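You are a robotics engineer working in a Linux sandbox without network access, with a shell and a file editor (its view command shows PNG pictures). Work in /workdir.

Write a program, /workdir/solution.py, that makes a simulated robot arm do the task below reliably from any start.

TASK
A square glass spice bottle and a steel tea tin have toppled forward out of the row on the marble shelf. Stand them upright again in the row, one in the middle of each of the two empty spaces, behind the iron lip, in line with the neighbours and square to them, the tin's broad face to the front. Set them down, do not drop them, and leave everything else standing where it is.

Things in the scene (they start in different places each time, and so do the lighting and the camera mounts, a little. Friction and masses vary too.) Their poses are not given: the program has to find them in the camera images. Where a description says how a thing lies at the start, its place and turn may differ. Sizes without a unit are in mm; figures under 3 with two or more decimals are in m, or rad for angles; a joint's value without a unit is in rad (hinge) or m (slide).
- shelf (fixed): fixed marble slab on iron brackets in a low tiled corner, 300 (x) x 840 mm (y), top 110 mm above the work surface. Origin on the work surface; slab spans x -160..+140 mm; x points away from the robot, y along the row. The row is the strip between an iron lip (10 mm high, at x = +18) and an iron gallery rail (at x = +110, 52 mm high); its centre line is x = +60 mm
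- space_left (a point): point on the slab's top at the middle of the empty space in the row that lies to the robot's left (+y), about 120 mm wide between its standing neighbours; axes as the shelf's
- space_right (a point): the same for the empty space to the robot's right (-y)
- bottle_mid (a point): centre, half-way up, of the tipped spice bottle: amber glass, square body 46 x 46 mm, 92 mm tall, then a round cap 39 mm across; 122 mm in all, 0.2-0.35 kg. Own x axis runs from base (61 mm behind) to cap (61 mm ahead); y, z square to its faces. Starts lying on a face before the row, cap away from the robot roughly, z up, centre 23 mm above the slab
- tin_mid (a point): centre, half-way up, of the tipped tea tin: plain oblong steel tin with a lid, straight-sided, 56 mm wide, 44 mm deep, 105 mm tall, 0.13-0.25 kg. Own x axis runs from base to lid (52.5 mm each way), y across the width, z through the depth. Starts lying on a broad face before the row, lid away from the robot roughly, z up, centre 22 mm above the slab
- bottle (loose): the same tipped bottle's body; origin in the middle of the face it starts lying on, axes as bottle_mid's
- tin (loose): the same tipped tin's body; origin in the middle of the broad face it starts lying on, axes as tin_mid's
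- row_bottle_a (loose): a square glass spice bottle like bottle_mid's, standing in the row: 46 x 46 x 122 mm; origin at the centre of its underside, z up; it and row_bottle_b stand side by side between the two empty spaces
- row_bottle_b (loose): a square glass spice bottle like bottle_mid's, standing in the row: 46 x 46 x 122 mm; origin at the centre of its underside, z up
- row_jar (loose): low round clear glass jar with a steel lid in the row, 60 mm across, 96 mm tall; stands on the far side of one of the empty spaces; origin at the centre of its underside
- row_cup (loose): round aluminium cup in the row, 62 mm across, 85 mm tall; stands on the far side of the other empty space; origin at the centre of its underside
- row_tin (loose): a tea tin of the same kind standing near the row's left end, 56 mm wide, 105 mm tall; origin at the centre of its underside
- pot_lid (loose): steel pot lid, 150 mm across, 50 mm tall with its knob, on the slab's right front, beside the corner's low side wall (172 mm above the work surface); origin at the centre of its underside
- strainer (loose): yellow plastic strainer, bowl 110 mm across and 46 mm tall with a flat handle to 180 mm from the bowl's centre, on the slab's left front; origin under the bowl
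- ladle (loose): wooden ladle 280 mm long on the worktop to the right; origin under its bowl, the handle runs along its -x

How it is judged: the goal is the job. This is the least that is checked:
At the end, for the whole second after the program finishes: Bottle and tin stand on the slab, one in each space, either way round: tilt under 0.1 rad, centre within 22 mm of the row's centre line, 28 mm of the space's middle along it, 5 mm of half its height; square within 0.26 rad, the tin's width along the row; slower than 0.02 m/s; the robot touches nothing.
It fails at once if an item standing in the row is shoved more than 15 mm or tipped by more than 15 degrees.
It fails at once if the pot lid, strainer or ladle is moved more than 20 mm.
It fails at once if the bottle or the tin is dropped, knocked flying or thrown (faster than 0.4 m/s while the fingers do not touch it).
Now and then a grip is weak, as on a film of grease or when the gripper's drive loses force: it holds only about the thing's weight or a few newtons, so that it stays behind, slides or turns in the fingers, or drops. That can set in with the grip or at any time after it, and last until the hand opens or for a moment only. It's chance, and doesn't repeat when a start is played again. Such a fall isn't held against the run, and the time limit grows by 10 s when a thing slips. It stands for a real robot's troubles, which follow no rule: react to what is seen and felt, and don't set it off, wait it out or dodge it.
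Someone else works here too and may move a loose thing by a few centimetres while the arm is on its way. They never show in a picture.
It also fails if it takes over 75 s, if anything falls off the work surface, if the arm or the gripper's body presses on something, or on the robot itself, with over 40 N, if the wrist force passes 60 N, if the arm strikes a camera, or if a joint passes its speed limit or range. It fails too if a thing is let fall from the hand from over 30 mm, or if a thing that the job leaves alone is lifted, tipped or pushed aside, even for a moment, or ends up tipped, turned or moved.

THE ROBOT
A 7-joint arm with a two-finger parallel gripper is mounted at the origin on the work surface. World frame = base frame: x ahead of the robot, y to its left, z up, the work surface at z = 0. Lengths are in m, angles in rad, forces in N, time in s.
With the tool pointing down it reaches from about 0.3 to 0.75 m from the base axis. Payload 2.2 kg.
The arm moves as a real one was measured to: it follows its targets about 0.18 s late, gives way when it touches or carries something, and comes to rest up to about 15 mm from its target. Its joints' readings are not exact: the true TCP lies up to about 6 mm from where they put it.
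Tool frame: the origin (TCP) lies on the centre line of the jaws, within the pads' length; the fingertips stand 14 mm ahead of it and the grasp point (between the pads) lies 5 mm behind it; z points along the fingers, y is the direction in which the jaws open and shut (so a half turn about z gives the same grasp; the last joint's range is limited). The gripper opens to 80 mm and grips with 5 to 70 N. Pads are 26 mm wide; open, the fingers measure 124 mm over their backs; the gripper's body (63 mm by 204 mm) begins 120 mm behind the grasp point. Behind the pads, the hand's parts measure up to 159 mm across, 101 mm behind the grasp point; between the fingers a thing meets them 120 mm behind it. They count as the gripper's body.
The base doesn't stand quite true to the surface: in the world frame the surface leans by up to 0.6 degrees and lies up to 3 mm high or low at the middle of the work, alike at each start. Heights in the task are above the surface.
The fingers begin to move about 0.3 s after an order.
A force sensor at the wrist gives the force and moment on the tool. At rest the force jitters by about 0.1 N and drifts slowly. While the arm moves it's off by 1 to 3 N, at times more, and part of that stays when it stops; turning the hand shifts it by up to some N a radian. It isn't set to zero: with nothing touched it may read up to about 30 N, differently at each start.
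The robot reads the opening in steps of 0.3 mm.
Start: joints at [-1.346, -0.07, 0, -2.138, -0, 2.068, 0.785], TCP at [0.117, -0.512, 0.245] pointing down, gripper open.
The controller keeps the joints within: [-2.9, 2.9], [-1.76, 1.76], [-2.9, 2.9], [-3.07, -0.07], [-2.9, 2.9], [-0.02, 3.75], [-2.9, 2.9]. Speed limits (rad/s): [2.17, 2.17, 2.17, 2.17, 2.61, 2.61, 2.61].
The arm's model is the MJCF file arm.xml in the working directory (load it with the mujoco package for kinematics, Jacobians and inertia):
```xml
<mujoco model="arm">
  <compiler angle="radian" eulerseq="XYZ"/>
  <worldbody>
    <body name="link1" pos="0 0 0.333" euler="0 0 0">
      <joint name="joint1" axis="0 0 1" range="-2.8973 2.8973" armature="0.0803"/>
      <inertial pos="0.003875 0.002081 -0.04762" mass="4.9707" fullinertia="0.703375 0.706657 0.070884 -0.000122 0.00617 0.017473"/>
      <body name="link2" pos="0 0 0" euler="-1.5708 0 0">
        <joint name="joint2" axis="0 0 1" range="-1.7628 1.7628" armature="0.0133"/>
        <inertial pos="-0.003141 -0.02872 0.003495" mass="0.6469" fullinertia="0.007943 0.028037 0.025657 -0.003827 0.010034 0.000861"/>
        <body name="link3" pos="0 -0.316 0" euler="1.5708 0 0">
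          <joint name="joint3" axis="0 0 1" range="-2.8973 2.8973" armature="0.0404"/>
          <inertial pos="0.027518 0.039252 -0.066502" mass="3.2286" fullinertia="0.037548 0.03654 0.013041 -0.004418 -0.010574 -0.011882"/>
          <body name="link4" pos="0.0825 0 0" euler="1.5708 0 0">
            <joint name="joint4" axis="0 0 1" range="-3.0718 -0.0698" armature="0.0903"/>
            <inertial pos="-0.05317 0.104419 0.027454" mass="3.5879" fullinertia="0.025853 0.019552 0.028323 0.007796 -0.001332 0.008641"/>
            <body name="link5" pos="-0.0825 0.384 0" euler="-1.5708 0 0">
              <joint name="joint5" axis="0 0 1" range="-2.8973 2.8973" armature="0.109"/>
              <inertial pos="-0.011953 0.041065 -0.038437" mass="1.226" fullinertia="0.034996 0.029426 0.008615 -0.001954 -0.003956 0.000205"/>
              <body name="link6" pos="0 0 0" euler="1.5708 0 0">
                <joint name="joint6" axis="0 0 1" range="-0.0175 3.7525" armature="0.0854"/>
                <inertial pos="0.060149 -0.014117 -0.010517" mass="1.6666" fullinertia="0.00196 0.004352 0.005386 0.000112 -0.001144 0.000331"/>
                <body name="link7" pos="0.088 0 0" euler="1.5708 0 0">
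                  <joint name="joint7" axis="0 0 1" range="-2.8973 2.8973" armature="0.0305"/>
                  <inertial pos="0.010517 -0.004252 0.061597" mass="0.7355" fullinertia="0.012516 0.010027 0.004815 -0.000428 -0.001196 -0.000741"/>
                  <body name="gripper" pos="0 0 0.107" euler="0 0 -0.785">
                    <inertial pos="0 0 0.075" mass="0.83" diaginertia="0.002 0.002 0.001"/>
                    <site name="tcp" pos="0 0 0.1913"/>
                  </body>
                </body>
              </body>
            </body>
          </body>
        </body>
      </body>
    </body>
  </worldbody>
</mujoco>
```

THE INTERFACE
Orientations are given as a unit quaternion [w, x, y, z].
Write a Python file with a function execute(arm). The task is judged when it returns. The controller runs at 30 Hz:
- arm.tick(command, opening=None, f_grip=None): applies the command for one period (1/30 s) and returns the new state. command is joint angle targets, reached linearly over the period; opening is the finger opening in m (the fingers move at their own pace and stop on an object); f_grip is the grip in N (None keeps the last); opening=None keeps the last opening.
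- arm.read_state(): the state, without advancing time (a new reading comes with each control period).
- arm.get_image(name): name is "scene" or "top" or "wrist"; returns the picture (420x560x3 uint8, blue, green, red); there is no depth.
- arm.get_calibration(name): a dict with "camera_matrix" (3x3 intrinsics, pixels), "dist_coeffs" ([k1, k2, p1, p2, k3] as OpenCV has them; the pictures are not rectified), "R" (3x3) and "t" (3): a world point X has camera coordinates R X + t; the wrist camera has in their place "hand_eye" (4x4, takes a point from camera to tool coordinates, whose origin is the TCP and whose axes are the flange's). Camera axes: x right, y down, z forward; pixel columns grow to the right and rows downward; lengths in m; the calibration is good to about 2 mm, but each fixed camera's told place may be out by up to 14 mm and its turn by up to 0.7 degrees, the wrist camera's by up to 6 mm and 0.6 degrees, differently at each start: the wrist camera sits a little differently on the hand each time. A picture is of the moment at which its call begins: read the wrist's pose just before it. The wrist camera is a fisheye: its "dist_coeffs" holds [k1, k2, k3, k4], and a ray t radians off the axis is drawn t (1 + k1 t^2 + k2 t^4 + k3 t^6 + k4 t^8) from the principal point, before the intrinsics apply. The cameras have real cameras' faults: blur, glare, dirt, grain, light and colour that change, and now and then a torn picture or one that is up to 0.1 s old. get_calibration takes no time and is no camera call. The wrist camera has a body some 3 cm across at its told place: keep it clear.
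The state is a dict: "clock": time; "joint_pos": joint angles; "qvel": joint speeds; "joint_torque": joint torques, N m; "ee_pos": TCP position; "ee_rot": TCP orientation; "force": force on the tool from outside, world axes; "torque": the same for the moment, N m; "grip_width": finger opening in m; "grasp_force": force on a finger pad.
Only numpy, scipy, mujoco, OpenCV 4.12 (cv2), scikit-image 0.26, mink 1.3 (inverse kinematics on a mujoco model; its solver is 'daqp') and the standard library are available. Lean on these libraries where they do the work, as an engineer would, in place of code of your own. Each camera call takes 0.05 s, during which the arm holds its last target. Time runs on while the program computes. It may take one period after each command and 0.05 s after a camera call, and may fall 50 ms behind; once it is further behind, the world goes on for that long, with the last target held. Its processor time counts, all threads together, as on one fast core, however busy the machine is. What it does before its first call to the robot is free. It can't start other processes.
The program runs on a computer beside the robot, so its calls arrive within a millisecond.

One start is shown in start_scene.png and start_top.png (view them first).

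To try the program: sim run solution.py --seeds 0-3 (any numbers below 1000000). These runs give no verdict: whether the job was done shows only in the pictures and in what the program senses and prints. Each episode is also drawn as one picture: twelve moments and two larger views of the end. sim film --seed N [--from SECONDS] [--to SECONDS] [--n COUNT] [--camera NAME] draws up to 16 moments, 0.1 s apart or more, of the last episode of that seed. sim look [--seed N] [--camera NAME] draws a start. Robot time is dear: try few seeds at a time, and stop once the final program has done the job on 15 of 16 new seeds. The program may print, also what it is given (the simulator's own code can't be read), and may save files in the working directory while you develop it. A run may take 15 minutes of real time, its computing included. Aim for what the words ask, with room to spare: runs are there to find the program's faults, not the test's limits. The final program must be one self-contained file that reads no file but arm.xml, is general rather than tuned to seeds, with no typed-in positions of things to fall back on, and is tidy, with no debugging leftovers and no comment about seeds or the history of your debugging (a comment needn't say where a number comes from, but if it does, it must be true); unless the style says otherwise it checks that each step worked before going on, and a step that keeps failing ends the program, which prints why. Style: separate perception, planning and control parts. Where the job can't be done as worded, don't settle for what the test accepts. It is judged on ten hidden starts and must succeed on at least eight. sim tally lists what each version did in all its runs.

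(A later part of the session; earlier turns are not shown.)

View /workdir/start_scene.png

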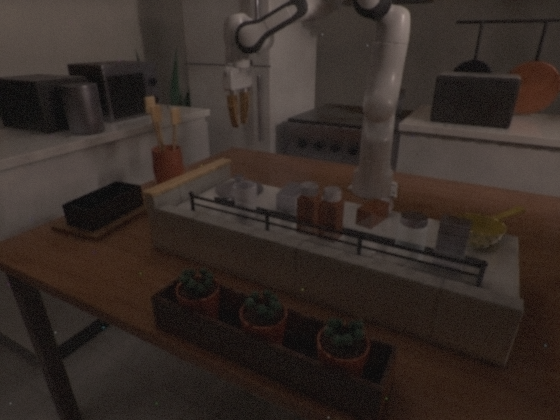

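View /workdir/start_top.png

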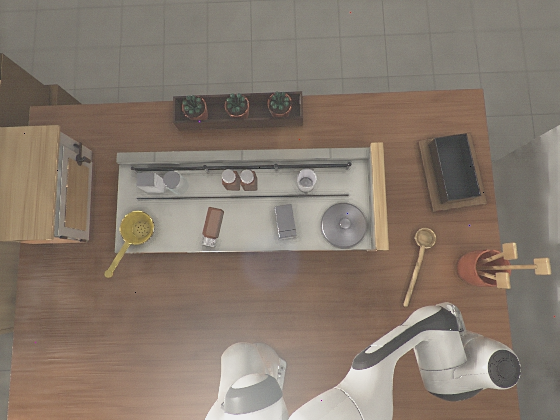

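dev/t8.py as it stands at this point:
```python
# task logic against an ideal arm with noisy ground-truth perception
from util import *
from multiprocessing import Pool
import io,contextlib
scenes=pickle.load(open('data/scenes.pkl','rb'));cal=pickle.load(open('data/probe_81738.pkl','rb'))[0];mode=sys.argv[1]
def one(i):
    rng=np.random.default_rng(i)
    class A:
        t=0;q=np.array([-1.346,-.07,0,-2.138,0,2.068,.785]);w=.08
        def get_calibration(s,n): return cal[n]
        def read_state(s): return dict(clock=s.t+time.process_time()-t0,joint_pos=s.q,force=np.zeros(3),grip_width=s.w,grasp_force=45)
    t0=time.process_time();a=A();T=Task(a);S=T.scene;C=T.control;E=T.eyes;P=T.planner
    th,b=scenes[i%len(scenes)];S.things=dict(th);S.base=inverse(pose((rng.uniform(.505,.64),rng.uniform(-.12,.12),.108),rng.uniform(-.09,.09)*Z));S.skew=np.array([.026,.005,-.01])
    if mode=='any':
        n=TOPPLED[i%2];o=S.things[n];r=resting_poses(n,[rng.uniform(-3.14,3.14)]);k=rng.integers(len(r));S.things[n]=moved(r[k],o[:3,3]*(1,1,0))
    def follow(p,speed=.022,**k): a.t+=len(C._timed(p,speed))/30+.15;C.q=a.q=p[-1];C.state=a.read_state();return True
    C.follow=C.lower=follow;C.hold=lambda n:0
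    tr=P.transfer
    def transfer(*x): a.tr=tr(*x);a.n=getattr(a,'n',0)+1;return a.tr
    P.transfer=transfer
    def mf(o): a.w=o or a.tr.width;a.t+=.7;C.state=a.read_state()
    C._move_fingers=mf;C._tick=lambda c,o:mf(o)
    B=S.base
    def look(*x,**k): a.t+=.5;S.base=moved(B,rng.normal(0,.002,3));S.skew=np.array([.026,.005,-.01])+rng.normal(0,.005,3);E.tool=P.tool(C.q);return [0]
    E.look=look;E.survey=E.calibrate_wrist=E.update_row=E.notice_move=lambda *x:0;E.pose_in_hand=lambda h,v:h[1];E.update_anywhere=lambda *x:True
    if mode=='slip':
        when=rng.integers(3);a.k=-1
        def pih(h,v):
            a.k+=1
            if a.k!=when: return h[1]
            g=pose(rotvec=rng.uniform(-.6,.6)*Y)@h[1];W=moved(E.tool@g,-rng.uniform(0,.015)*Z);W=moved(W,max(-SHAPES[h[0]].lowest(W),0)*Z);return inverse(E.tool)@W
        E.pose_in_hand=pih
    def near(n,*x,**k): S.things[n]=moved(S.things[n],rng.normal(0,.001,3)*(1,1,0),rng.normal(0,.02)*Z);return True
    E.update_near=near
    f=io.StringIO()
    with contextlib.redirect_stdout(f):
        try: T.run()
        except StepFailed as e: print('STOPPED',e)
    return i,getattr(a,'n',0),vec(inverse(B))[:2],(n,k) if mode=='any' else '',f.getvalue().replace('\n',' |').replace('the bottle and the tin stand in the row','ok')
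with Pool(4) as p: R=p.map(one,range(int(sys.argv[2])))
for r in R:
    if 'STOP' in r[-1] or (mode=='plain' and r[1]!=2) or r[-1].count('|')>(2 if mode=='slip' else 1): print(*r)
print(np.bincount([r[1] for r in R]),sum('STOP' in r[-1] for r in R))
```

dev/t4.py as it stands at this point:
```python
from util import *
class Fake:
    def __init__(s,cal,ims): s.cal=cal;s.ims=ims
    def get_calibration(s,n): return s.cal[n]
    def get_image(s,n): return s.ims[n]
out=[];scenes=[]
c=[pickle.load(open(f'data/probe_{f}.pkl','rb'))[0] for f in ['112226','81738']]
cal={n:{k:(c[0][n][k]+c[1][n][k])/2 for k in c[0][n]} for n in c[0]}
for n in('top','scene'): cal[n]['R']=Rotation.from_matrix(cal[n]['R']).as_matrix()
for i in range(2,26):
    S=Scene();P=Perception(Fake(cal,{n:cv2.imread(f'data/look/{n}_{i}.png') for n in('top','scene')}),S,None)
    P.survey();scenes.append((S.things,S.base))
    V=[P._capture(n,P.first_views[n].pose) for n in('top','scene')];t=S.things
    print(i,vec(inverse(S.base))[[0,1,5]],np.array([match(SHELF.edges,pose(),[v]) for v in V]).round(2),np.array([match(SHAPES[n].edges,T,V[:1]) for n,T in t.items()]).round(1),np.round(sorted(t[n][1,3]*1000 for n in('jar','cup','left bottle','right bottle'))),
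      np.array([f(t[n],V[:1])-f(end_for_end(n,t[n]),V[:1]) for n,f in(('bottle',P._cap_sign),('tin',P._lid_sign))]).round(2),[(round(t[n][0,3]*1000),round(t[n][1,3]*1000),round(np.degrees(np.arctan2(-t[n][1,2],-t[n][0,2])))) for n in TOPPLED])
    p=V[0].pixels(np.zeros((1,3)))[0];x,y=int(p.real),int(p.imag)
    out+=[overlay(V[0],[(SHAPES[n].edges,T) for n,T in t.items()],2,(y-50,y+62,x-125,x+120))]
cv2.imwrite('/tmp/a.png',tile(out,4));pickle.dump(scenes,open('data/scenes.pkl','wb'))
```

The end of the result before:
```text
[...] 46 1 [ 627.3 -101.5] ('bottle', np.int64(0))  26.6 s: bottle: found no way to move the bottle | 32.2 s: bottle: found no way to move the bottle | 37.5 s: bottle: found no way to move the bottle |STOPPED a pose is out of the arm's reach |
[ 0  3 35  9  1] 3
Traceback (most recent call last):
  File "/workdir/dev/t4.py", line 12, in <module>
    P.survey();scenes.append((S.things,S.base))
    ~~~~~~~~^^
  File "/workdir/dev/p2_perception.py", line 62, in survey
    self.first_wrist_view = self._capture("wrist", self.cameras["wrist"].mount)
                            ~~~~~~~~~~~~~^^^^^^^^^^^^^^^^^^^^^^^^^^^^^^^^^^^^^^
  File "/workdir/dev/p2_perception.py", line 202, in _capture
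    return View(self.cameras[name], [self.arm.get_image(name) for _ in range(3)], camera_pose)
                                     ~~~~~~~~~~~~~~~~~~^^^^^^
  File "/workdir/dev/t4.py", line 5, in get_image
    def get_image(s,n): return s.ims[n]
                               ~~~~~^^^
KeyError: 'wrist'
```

```bash
cd /workdir; sed -i "s/return s.ims\[n\]$/return s.ims.get(n,s.ims['top'])/" dev/t4.py; python3 dev/t4.py | awk '{print $1,$(NF-5),$(NF-4),$(NF-3),$(NF-2),$(NF-1),$NF}' | paste - - -
python3 - <<'E'
s=open('dev/t8.py').read()
s=s.replace("with Pool(4)","""if len(sys.argv)>3:
    import traceback,collections
    L=[]
    def ini(s,m):
        st=traceback.extract_stack()[:-1];fr=sys._getframe(1);x=''
        if fr.f_code.co_name=='_solve': x=(fr.f_locals['q'] is None,np.round(fr.f_locals['seed'],2))
        if fr.f_code.co_name in('_require','swing'):
            O=fr.f_locals['self'].obstacles;l=fr.f_locals;path=l.get('path',[l.get('q_end')]);g=O.clearances(path,l['opening'],l['held'],l.get('things'));j=(g-l.get('needed',0)).argmin();O.clearances([path[j]],l['opening'],l['held'],l.get('things'));c=O.data.contact
            if len(c.dist): k=(c.dist-O.allowance[c.geom].min(1)).argmin();x=(int(j),len(path),round(float(g[j]),4),[O.model.body(O.model.geom_bodyid[z]).name+str(z) for z in c.geom[k]],float(abs(np.diff(path,axis=0)).max(initial=0).round(2)))
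        L.append(f"{' '.join(f'{f.name}:{f.lineno}' for f in st[-4:] if 't8' not in f.filename)} {m} {x}")
    StepFailed.__init__=ini
    for i in sys.argv[3:]: L.clear();r=one(int(i));print(r[:3],len(L));print('\\n'.join(L[:7]))
    exit()
with Pool(4)""")
open('dev/t8.py','w').write(s)
E
python3 dev/t8.py plain 0 11 21 25 26 41 48 53 54 66 69 73 74 107 111
```

```text
2 [(-81, -133, -45), (-82, 59, -25)]	3 [(-80, -95, -23), (-80, -3, -11)]	4 [(-84, -83, -17), (-78, 197, -1)]
5 [(-101, 108, -19), (-77, -39, -2)]	6 [(-86, 48, -10), (-74, -98, 30)]	7 [(-83, -55, 8), (-82, 105, -10)]
8 [(-81, 97, 3), (-84, -57, -9)]	9 [(-84, 131, 19), (-97, -119, -19)]	10 [(-77, -80, 17), (-80, 132, -9)]
11 [(-88, 111, -38), (-70, -68, 7)]	12 [(-80, -56, -29), (-78, 169, 9)]	13 [(-74, -151, -45), (-89, 15, 11)]
14 [(-87, 106, 10), (-75, -152, -20)]	15 [(-79, 94, 13), (-77, -54, 25)]	16 [(-101, -104, 16), (-77, 117, -8)]
17 [(-84, 26, 7), (-81, -150, 2)]	18 [(-81, 12, 0), (-71, -131, 9)]	19 [(-81, 151, -8), (-71, -123, 8)]
20 [(-84, 67, 32), (-98, -148, 2)]	21 [(-89, 132, -17), (-77, -96, 3)]	22 [(-82, 158, 30), (-76, -91, -20)]
23 [(-77, -84, -9), (-69, 78, 0)]	24 [(-80, -191, -16), (-78, 3, -11)]	25 [(-84, -114, 1), (-80, 31, 28)]
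(11, 2, array([522.4,  -0.2])) 20
transfer:227 _complete:429 swing:316 _solve:327 a pose is out of the arm's reach (True, array([-0.12, -0.49, -0.11, -2.63, -1.25,  2.78,  1.71]))
transfer:227 _complete:429 swing:316 _solve:327 a pose is out of the arm's reach (True, array([-0.12, -0.49, -0.11, -2.63, -1.25,  2.78,  1.71]))
transfer:227 _complete:420 _require:332 a straight move is blocked (5, 7, -0.0018, ['link22', 'link56'], 0.14)
transfer:227 _complete:420 _require:334 a straight move leaves no room for corrections (0, 7, 0.005, ['finger -111', 'shelf29'], 0.58)
transfer:227 _complete:420 _require:332 a straight move is blocked (5, 7, -0.0018, ['link22', 'link56'], 0.14)
transfer:227 _complete:420 _require:334 a straight move leaves no room for corrections (0, 7, 0.005, ['finger -111', 'shelf29'], 0.25)
transfer:227 _complete:420 _require:334 a straight move leaves no room for corrections (0, 7, 0.005, ['finger -111', 'shelf29'], 0.58)
(21, 3, array([610.5,  25.4])) 12
transfer:227 _complete:420 _require:334 a straight move leaves no room for corrections (0, 7, 0.0051, ['finger -111', 'shelf29'], 0.44)
transfer:227 _complete:428 swing:316 _solve:327 a pose is out of the arm's reach (True, array([-1.52, -0.12,  1.53, -2.46,  2.41,  3.12, -0.39]))
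transfer:227 _complete:420 _require:334 a straight move leaves no room for corrections (0, 7, 0.0051, ['finger -111', 'shelf29'], 0.44)
_place:112 _go:189 straight:294 _solve:327 a pose is out of the arm's reach (False, array([-1.6 ,  0.03,  1.55, -2.47,  1.01,  3.11,  2.81]))
transfer:227 _complete:420 _require:334 a straight move leaves no room for corrections (0, 7, 0.0049, ['finger -111', 'shelf29'], 0.34)
transfer:227 _complete:424 straight:294 _solve:327 a pose is out of the arm's reach (False, array([ 1.64,  0.13, -1.16, -2.6 ,  0.83,  3.46, -2.78]))
transfer:227 _complete:420 _require:334 a straight move leaves no room for corrections (0, 7, 0.0049, ['finger -111', 'shelf29'], 0.34)
(25, 2, array([ 526.7, -119.9])) 9
transfer:227 _complete:429 swing:316 _solve:327 a pose is out of the arm's reach (True, array([-0.35, -0.58,  0.35, -2.8 ,  1.59,  2.79, -0.63]))
transfer:227 _complete:416 straight:294 _solve:327 a pose is out of the arm's reach (True, array([-0.18, -0.44,  0.27, -2.92,  1.71,  3.25, -0.65]))
transfer:227 _complete:420 _require:334 a straight move leaves no room for corrections (0, 7, 0.0049, ['finger -111', 'shelf29'], 0.38)
transfer:227 _complete:429 swing:316 _solve:327 a pose is out of the arm's reach (True, array([-0.35, -0.58,  0.35, -2.8 ,  1.59,  2.79, -0.63]))
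transfer:227 _complete:416 straight:294 _solve:327 a pose is out of the arm's reach (True, array([-0.18, -0.44,  0.27, -2.92,  1.71,  3.25, -0.65]))
transfer:227 _complete:429 swing:316 _solve:327 a pose is out of the arm's reach (True, array([-0.35, -0.58,  0.35, -2.8 ,  1.59,  2.79,  1.64]))
transfer:227 _complete:423 _require:334 a straight move leaves no room for corrections (0, 10, 0.0101, ['held tin15', 'shelf29'], 0.37)
(26, 3, array([571.4, -63.7])) 39
transfer:227 _complete:420 _require:334 a straight move leaves no room for corrections (0, 7, 0.005, ['finger -111', 'shelf29'], 0.27)
transfer:227 _complete:426 _require:334 a straight move leaves no room for corrections (0, 7, 0.0042, ['finger -111', 'bottle16'], 0.32)
transfer:227 _complete:420 _require:334 a straight move leaves no room for corrections (0, 7, 0.005, ['finger -111', 'shelf29'], 0.27)
_let_go:140 withdraw:270 straight:294 _solve:327 a pose is out of the arm's reach (True, array([-2.06, -0.14,  1.84, -2.38,  1.24,  2.96,  2.65]))
_let_go:140 withdraw:270 straight:294 _solve:327 a pose is out of the arm's reach (False, array([-2.06, -0.14,  1.84, -2.38,  1.24,  2.96,  2.65]))
_let_go:140 withdraw:270 straight:294 _solve:327 a pose is out of the arm's reach (False, array([-1.95, -0.15,  1.71, -2.36,  1.1 ,  2.93,  2.79]))
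transfer:227 _complete:429 swing:316 _solve:327 a pose is out of the arm's reach (True, array([-1.19, -0.39,  1.58, -2.53,  1.74,  3.15,  0.9 ]))
(41, 1, array([633.8,  64.3])) 331
transfer:227 _complete:429 swing:316 _solve:327 a pose is out of the arm's reach (True, array([ 1.58, -0.12, -1.66, -2.34, -1.74,  3.05,  0.02]))
transfer:227 _complete:429 swing:316 _solve:327 a pose is out of the arm's reach (True, array([ 1.81, -0.24, -1.74, -2.35, -1.72,  2.85,  0.56]))
transfer:227 _complete:429 swing:322 found no clear path (0, 27, 0.022, ['finger 112', 'tin18'], 0.54)
transfer:227 _complete:429 swing:316 _solve:327 a pose is out of the arm's reach (True, array([ 1.58, -0.12, -1.66, -2.34, -1.74,  3.05,  0.02]))
transfer:227 _complete:429 swing:322 found no clear path (0, 21, 0.022, ['finger 112', 'tin18'], 0.79)
transfer:227 _complete:429 swing:322 found no clear path (0, 21, 0.022, ['finger 112', 'tin18'], 0.75)
transfer:227 _complete:429 swing:322 found no clear path (0, 22, 0.022, ['finger 112', 'tin18'], 0.75)
(48, 1, array([557.3,  23. ])) 415
transfer:227 _complete:423 _require:334 a straight move leaves no room for corrections (0, 10, 0.0102, ['held bottle13', 'shelf29'], 0.28)
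transfer:227 _complete:420 _require:332 a straight move is blocked (6, 7, 0.0009, ['link22', 'link56'], 0.16)
transfer:227 _complete:429 swing:316 _solve:327 a pose is out of the arm's reach (True, array([ 1.57,  0.18, -1.31, -2.44, -1.58,  3.2 ,  0.33]))
transfer:227 _complete:429 swing:316 _solve:327 a pose is out of the arm's reach (True, array([ 1.59,  0.09, -1.4 , -2.55, -2.15,  3.03,  0.97]))
transfer:227 _complete:424 straight:294 _solve:327 a pose is out of the arm's reach (False, array([-2.06,  0.07,  2.02, -2.51,  1.04,  3.17,  2.79]))
transfer:227 _complete:429 swing:316 _solve:327 a pose is out of the arm's reach (True, array([ 1.71, -0.07, -1.54, -2.58, -2.17,  2.76,  0.17]))
transfer:227 _complete:420 _require:332 a straight move is blocked (6, 7, -0.0219, ['link22', 'link56'], 0.42)
(53, 3, array([506.5,  52.5])) 16
transfer:227 _complete:429 swing:316 _solve:327 a pose is out of the arm's reach (True, array([ 0.16, -0.62,  0.  , -2.71,  1.24,  2.59, -0.38]))
transfer:227 _complete:420 _require:334 a straight move leaves no room for corrections (0, 7, 0.005, ['finger -111', 'shelf29'], 0.35)
transfer:227 _complete:420 _require:332 a straight move is blocked (3, 7, -0.0016, ['link22', 'link56'], 0.14)
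transfer:227 _complete:429 swing:316 _solve:327 a pose is out of the arm's reach (True, array([-0.14, -0.54, -0.  , -2.66, -1.11,  2.71,  1.74]))
transfer:227 _complete:420 _require:334 a straight move leaves no room for corrections (0, 7, 0.005, ['finger -111', 'shelf29'], 0.35)
transfer:227 _complete:420 _require:332 a straight move is blocked (3, 7, -0.0016, ['link22', 'link56'], 0.14)
transfer:227 _complete:428 swing:316 _solve:327 a pose is out of the arm's reach (True, array([ 0.06, -0.55, -0.16, -2.86,  0.14,  2.98, -1.03]))
(54, 3, array([535. ,   4.5])) 25
transfer:227 _complete:429 swing:316 _solve:327 a pose is out of the arm's reach (True, array([ 0.05, -0.46,  0.17, -2.61,  1.22,  2.76, -0.11]))
transfer:227 _complete:426 _require:334 a straight move leaves no room for corrections (0, 7, 0.0042, ['finger -111', 'tin18'], 0.27)
transfer:227 _complete:429 swing:316 _solve:327 a pose is out of the arm's reach (True, array([ 0.05, -0.46,  0.17, -2.61,  1.22,  2.76, -0.11]))
transfer:227 _complete:416 straight:294 _solve:327 a pose is out of the arm's reach (True, array([-0.25, -0.5 , -0.07, -2.97, -1.68,  3.13,  2.39]))
transfer:227 _complete:428 swing:316 _solve:327 a pose is out of the arm's reach (True, array([-0.28, -0.41,  0.44, -2.75,  1.43,  3.23, -0.81]))
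transfer:227 _complete:428 swing:316 _solve:327 a pose is out of the arm's reach (True, array([-0.49, -0.59,  0.64, -2.8 ,  1.3 ,  3.06, -0.82]))
transfer:227 _complete:416 straight:294 _solve:327 a pose is out of the arm's reach (True, array([-0.25, -0.5 , -0.07, -2.97, -1.68,  3.13,  2.39]))
(66, 2, array([629.7,  46.3])) 1
transfer:227 _complete:420 _require:334 a straight move leaves no room for corrections (0, 7, 0.005, ['finger -111', 'shelf29'], 0.37)
(69, 2, array([583.4,   6.4])) 5
transfer:227 _complete:426 _require:334 a straight move leaves no room for corrections (0, 7, 0.0041, ['finger -111', 'bottle16'], 0.31)
transfer:227 _complete:420 _require:334 a straight move leaves no room for corrections (0, 7, 0.0051, ['finger -111', 'shelf29'], 0.3)
transfer:227 _complete:420 _require:334 a straight move leaves no room for corrections (0, 7, 0.0051, ['finger -111', 'shelf29'], 0.28)
transfer:227 _complete:420 _require:334 a straight move leaves no room for corrections (0, 7, 0.0051, ['finger -111', 'shelf29'], 0.28)
transfer:227 _complete:420 _require:334 a straight move leaves no room for corrections (0, 7, 0.005, ['finger -111', 'shelf29'], 0.31)
(73, 3, array([571.5, -47.2])) 15
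transfer:227 _complete:420 _require:334 a straight move leaves no room for corrections (0, 7, 0.005, ['finger -111', 'shelf29'], 0.28)
transfer:227 _complete:429 swing:316 _solve:327 a pose is out of the arm's reach (True, array([-0.4 , -0.51,  0.64, -2.72,  1.76,  2.89, -0.55]))
transfer:227 _complete:428 swing:316 _solve:327 a pose is out of the arm's reach (True, array([-0.11, -0.3 ,  0.28, -2.63,  1.12,  3.08, -0.73]))
_pick:80 _go:189 straight:294 _solve:327 a pose is out of the arm's reach (False, array([ 0.34, -0.22, -0.61, -2.69, -2.04,  3.06,  2.67]))
transfer:227 _complete:420 _require:334 a straight move leaves no room for corrections (0, 7, 0.005, ['finger -111', 'shelf29'], 0.3)
transfer:227 _complete:429 swing:316 _solve:327 a pose is out of the arm's reach (True, array([-0.12, -0.85,  0.39, -2.9 ,  1.35,  2.74, -0.28]))
transfer:227 _complete:420 _require:334 a straight move leaves no room for corrections (0, 7, 0.0042, ['finger -111', 'bottle17'], 0.26)
(74, 2, array([625.7,   5. ])) 182
transfer:227 _complete:423 _require:334 a straight move leaves no room for corrections (0, 10, 0.0101, ['held bottle13', 'shelf29'], 0.31)
transfer:227 _complete:420 _require:334 a straight move leaves no room for corrections (0, 7, 0.005, ['finger -111', 'shelf29'], 0.3)
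transfer:227 _complete:420 _require:334 a straight move leaves no room for corrections (0, 7, 0.0051, ['finger -111', 'shelf29'], 0.36)
transfer:227 _complete:429 swing:316 _solve:327 a pose is out of the arm's reach (True, array([-1.27,  0.18,  1.04, -2.5 , -0.56,  3.29, -1.74]))
transfer:227 _complete:424 straight:294 _solve:327 a pose is out of the arm's reach (False, array([ 1.58,  0.12, -1.15, -2.62,  0.73,  3.47, -2.71]))
transfer:227 _complete:429 swing:316 _solve:327 a pose is out of the arm's reach (True, array([-1.24,  0.2 ,  0.98, -2.49, -0.58,  3.28, -1.88]))
transfer:227 _complete:429 swing:316 _solve:327 a pose is out of the arm's reach (True, array([-1.24,  0.2 ,  0.98, -2.49, -0.58,  3.28, -1.88]))
(107, 3, array([592.6,  -5.4])) 6
transfer:227 _complete:420 _require:334 a straight move leaves no room for corrections (0, 7, 0.005, ['finger -111', 'shelf29'], 0.28)
transfer:227 _complete:420 _require:334 a straight move leaves no room for corrections (0, 7, 0.005, ['finger -111', 'shelf29'], 0.28)
transfer:227 _complete:423 _require:334 a straight move leaves no room for corrections (0, 10, 0.0101, ['held tin15', 'shelf29'], 0.26)
transfer:227 _complete:423 _require:334 a straight move leaves no room for corrections (0, 10, 0.01, ['held bottle13', 'shelf29'], 0.26)
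transfer:227 _complete:423 _require:334 a straight move leaves no room for corrections (0, 10, 0.01, ['held bottle13', 'shelf29'], 0.26)
_place:112 _go:189 straight:294 _solve:327 a pose is out of the arm's reach (False, array([-1.52,  0.05,  1.42, -2.46,  1.11,  3.12,  2.69]))
(111, 3, array([525.7, -79.4])) 18
transfer:227 _complete:429 swing:316 _solve:327 a pose is out of the arm's reach (True, array([-0.2 , -0.44, -0.22, -2.62, -1.38,  2.86,  1.71]))
transfer:227 _complete:429 swing:316 _solve:327 a pose is out of the arm's reach (True, array([ 0.05, -0.57, -0.56, -2.71, -1.4 ,  2.72,  1.58]))
transfer:227 _complete:416 straight:296 a straight move passes too near a singularity 
transfer:227 _complete:420 _require:334 a straight move leaves no room for corrections (0, 7, 0.005, ['finger -111', 'shelf29'], 0.32)
transfer:227 _complete:420 _require:334 a straight move leaves no room for corrections (0, 7, 0.005, ['finger -111', 'shelf29'], 0.32)
transfer:227 _complete:416 straight:296 a straight move passes too near a singularity 
transfer:227 _complete:420 _require:334 a straight move leaves no room for corrections (0, 7, 0.005, ['finger -111', 'shelf29'], 0.32)
```

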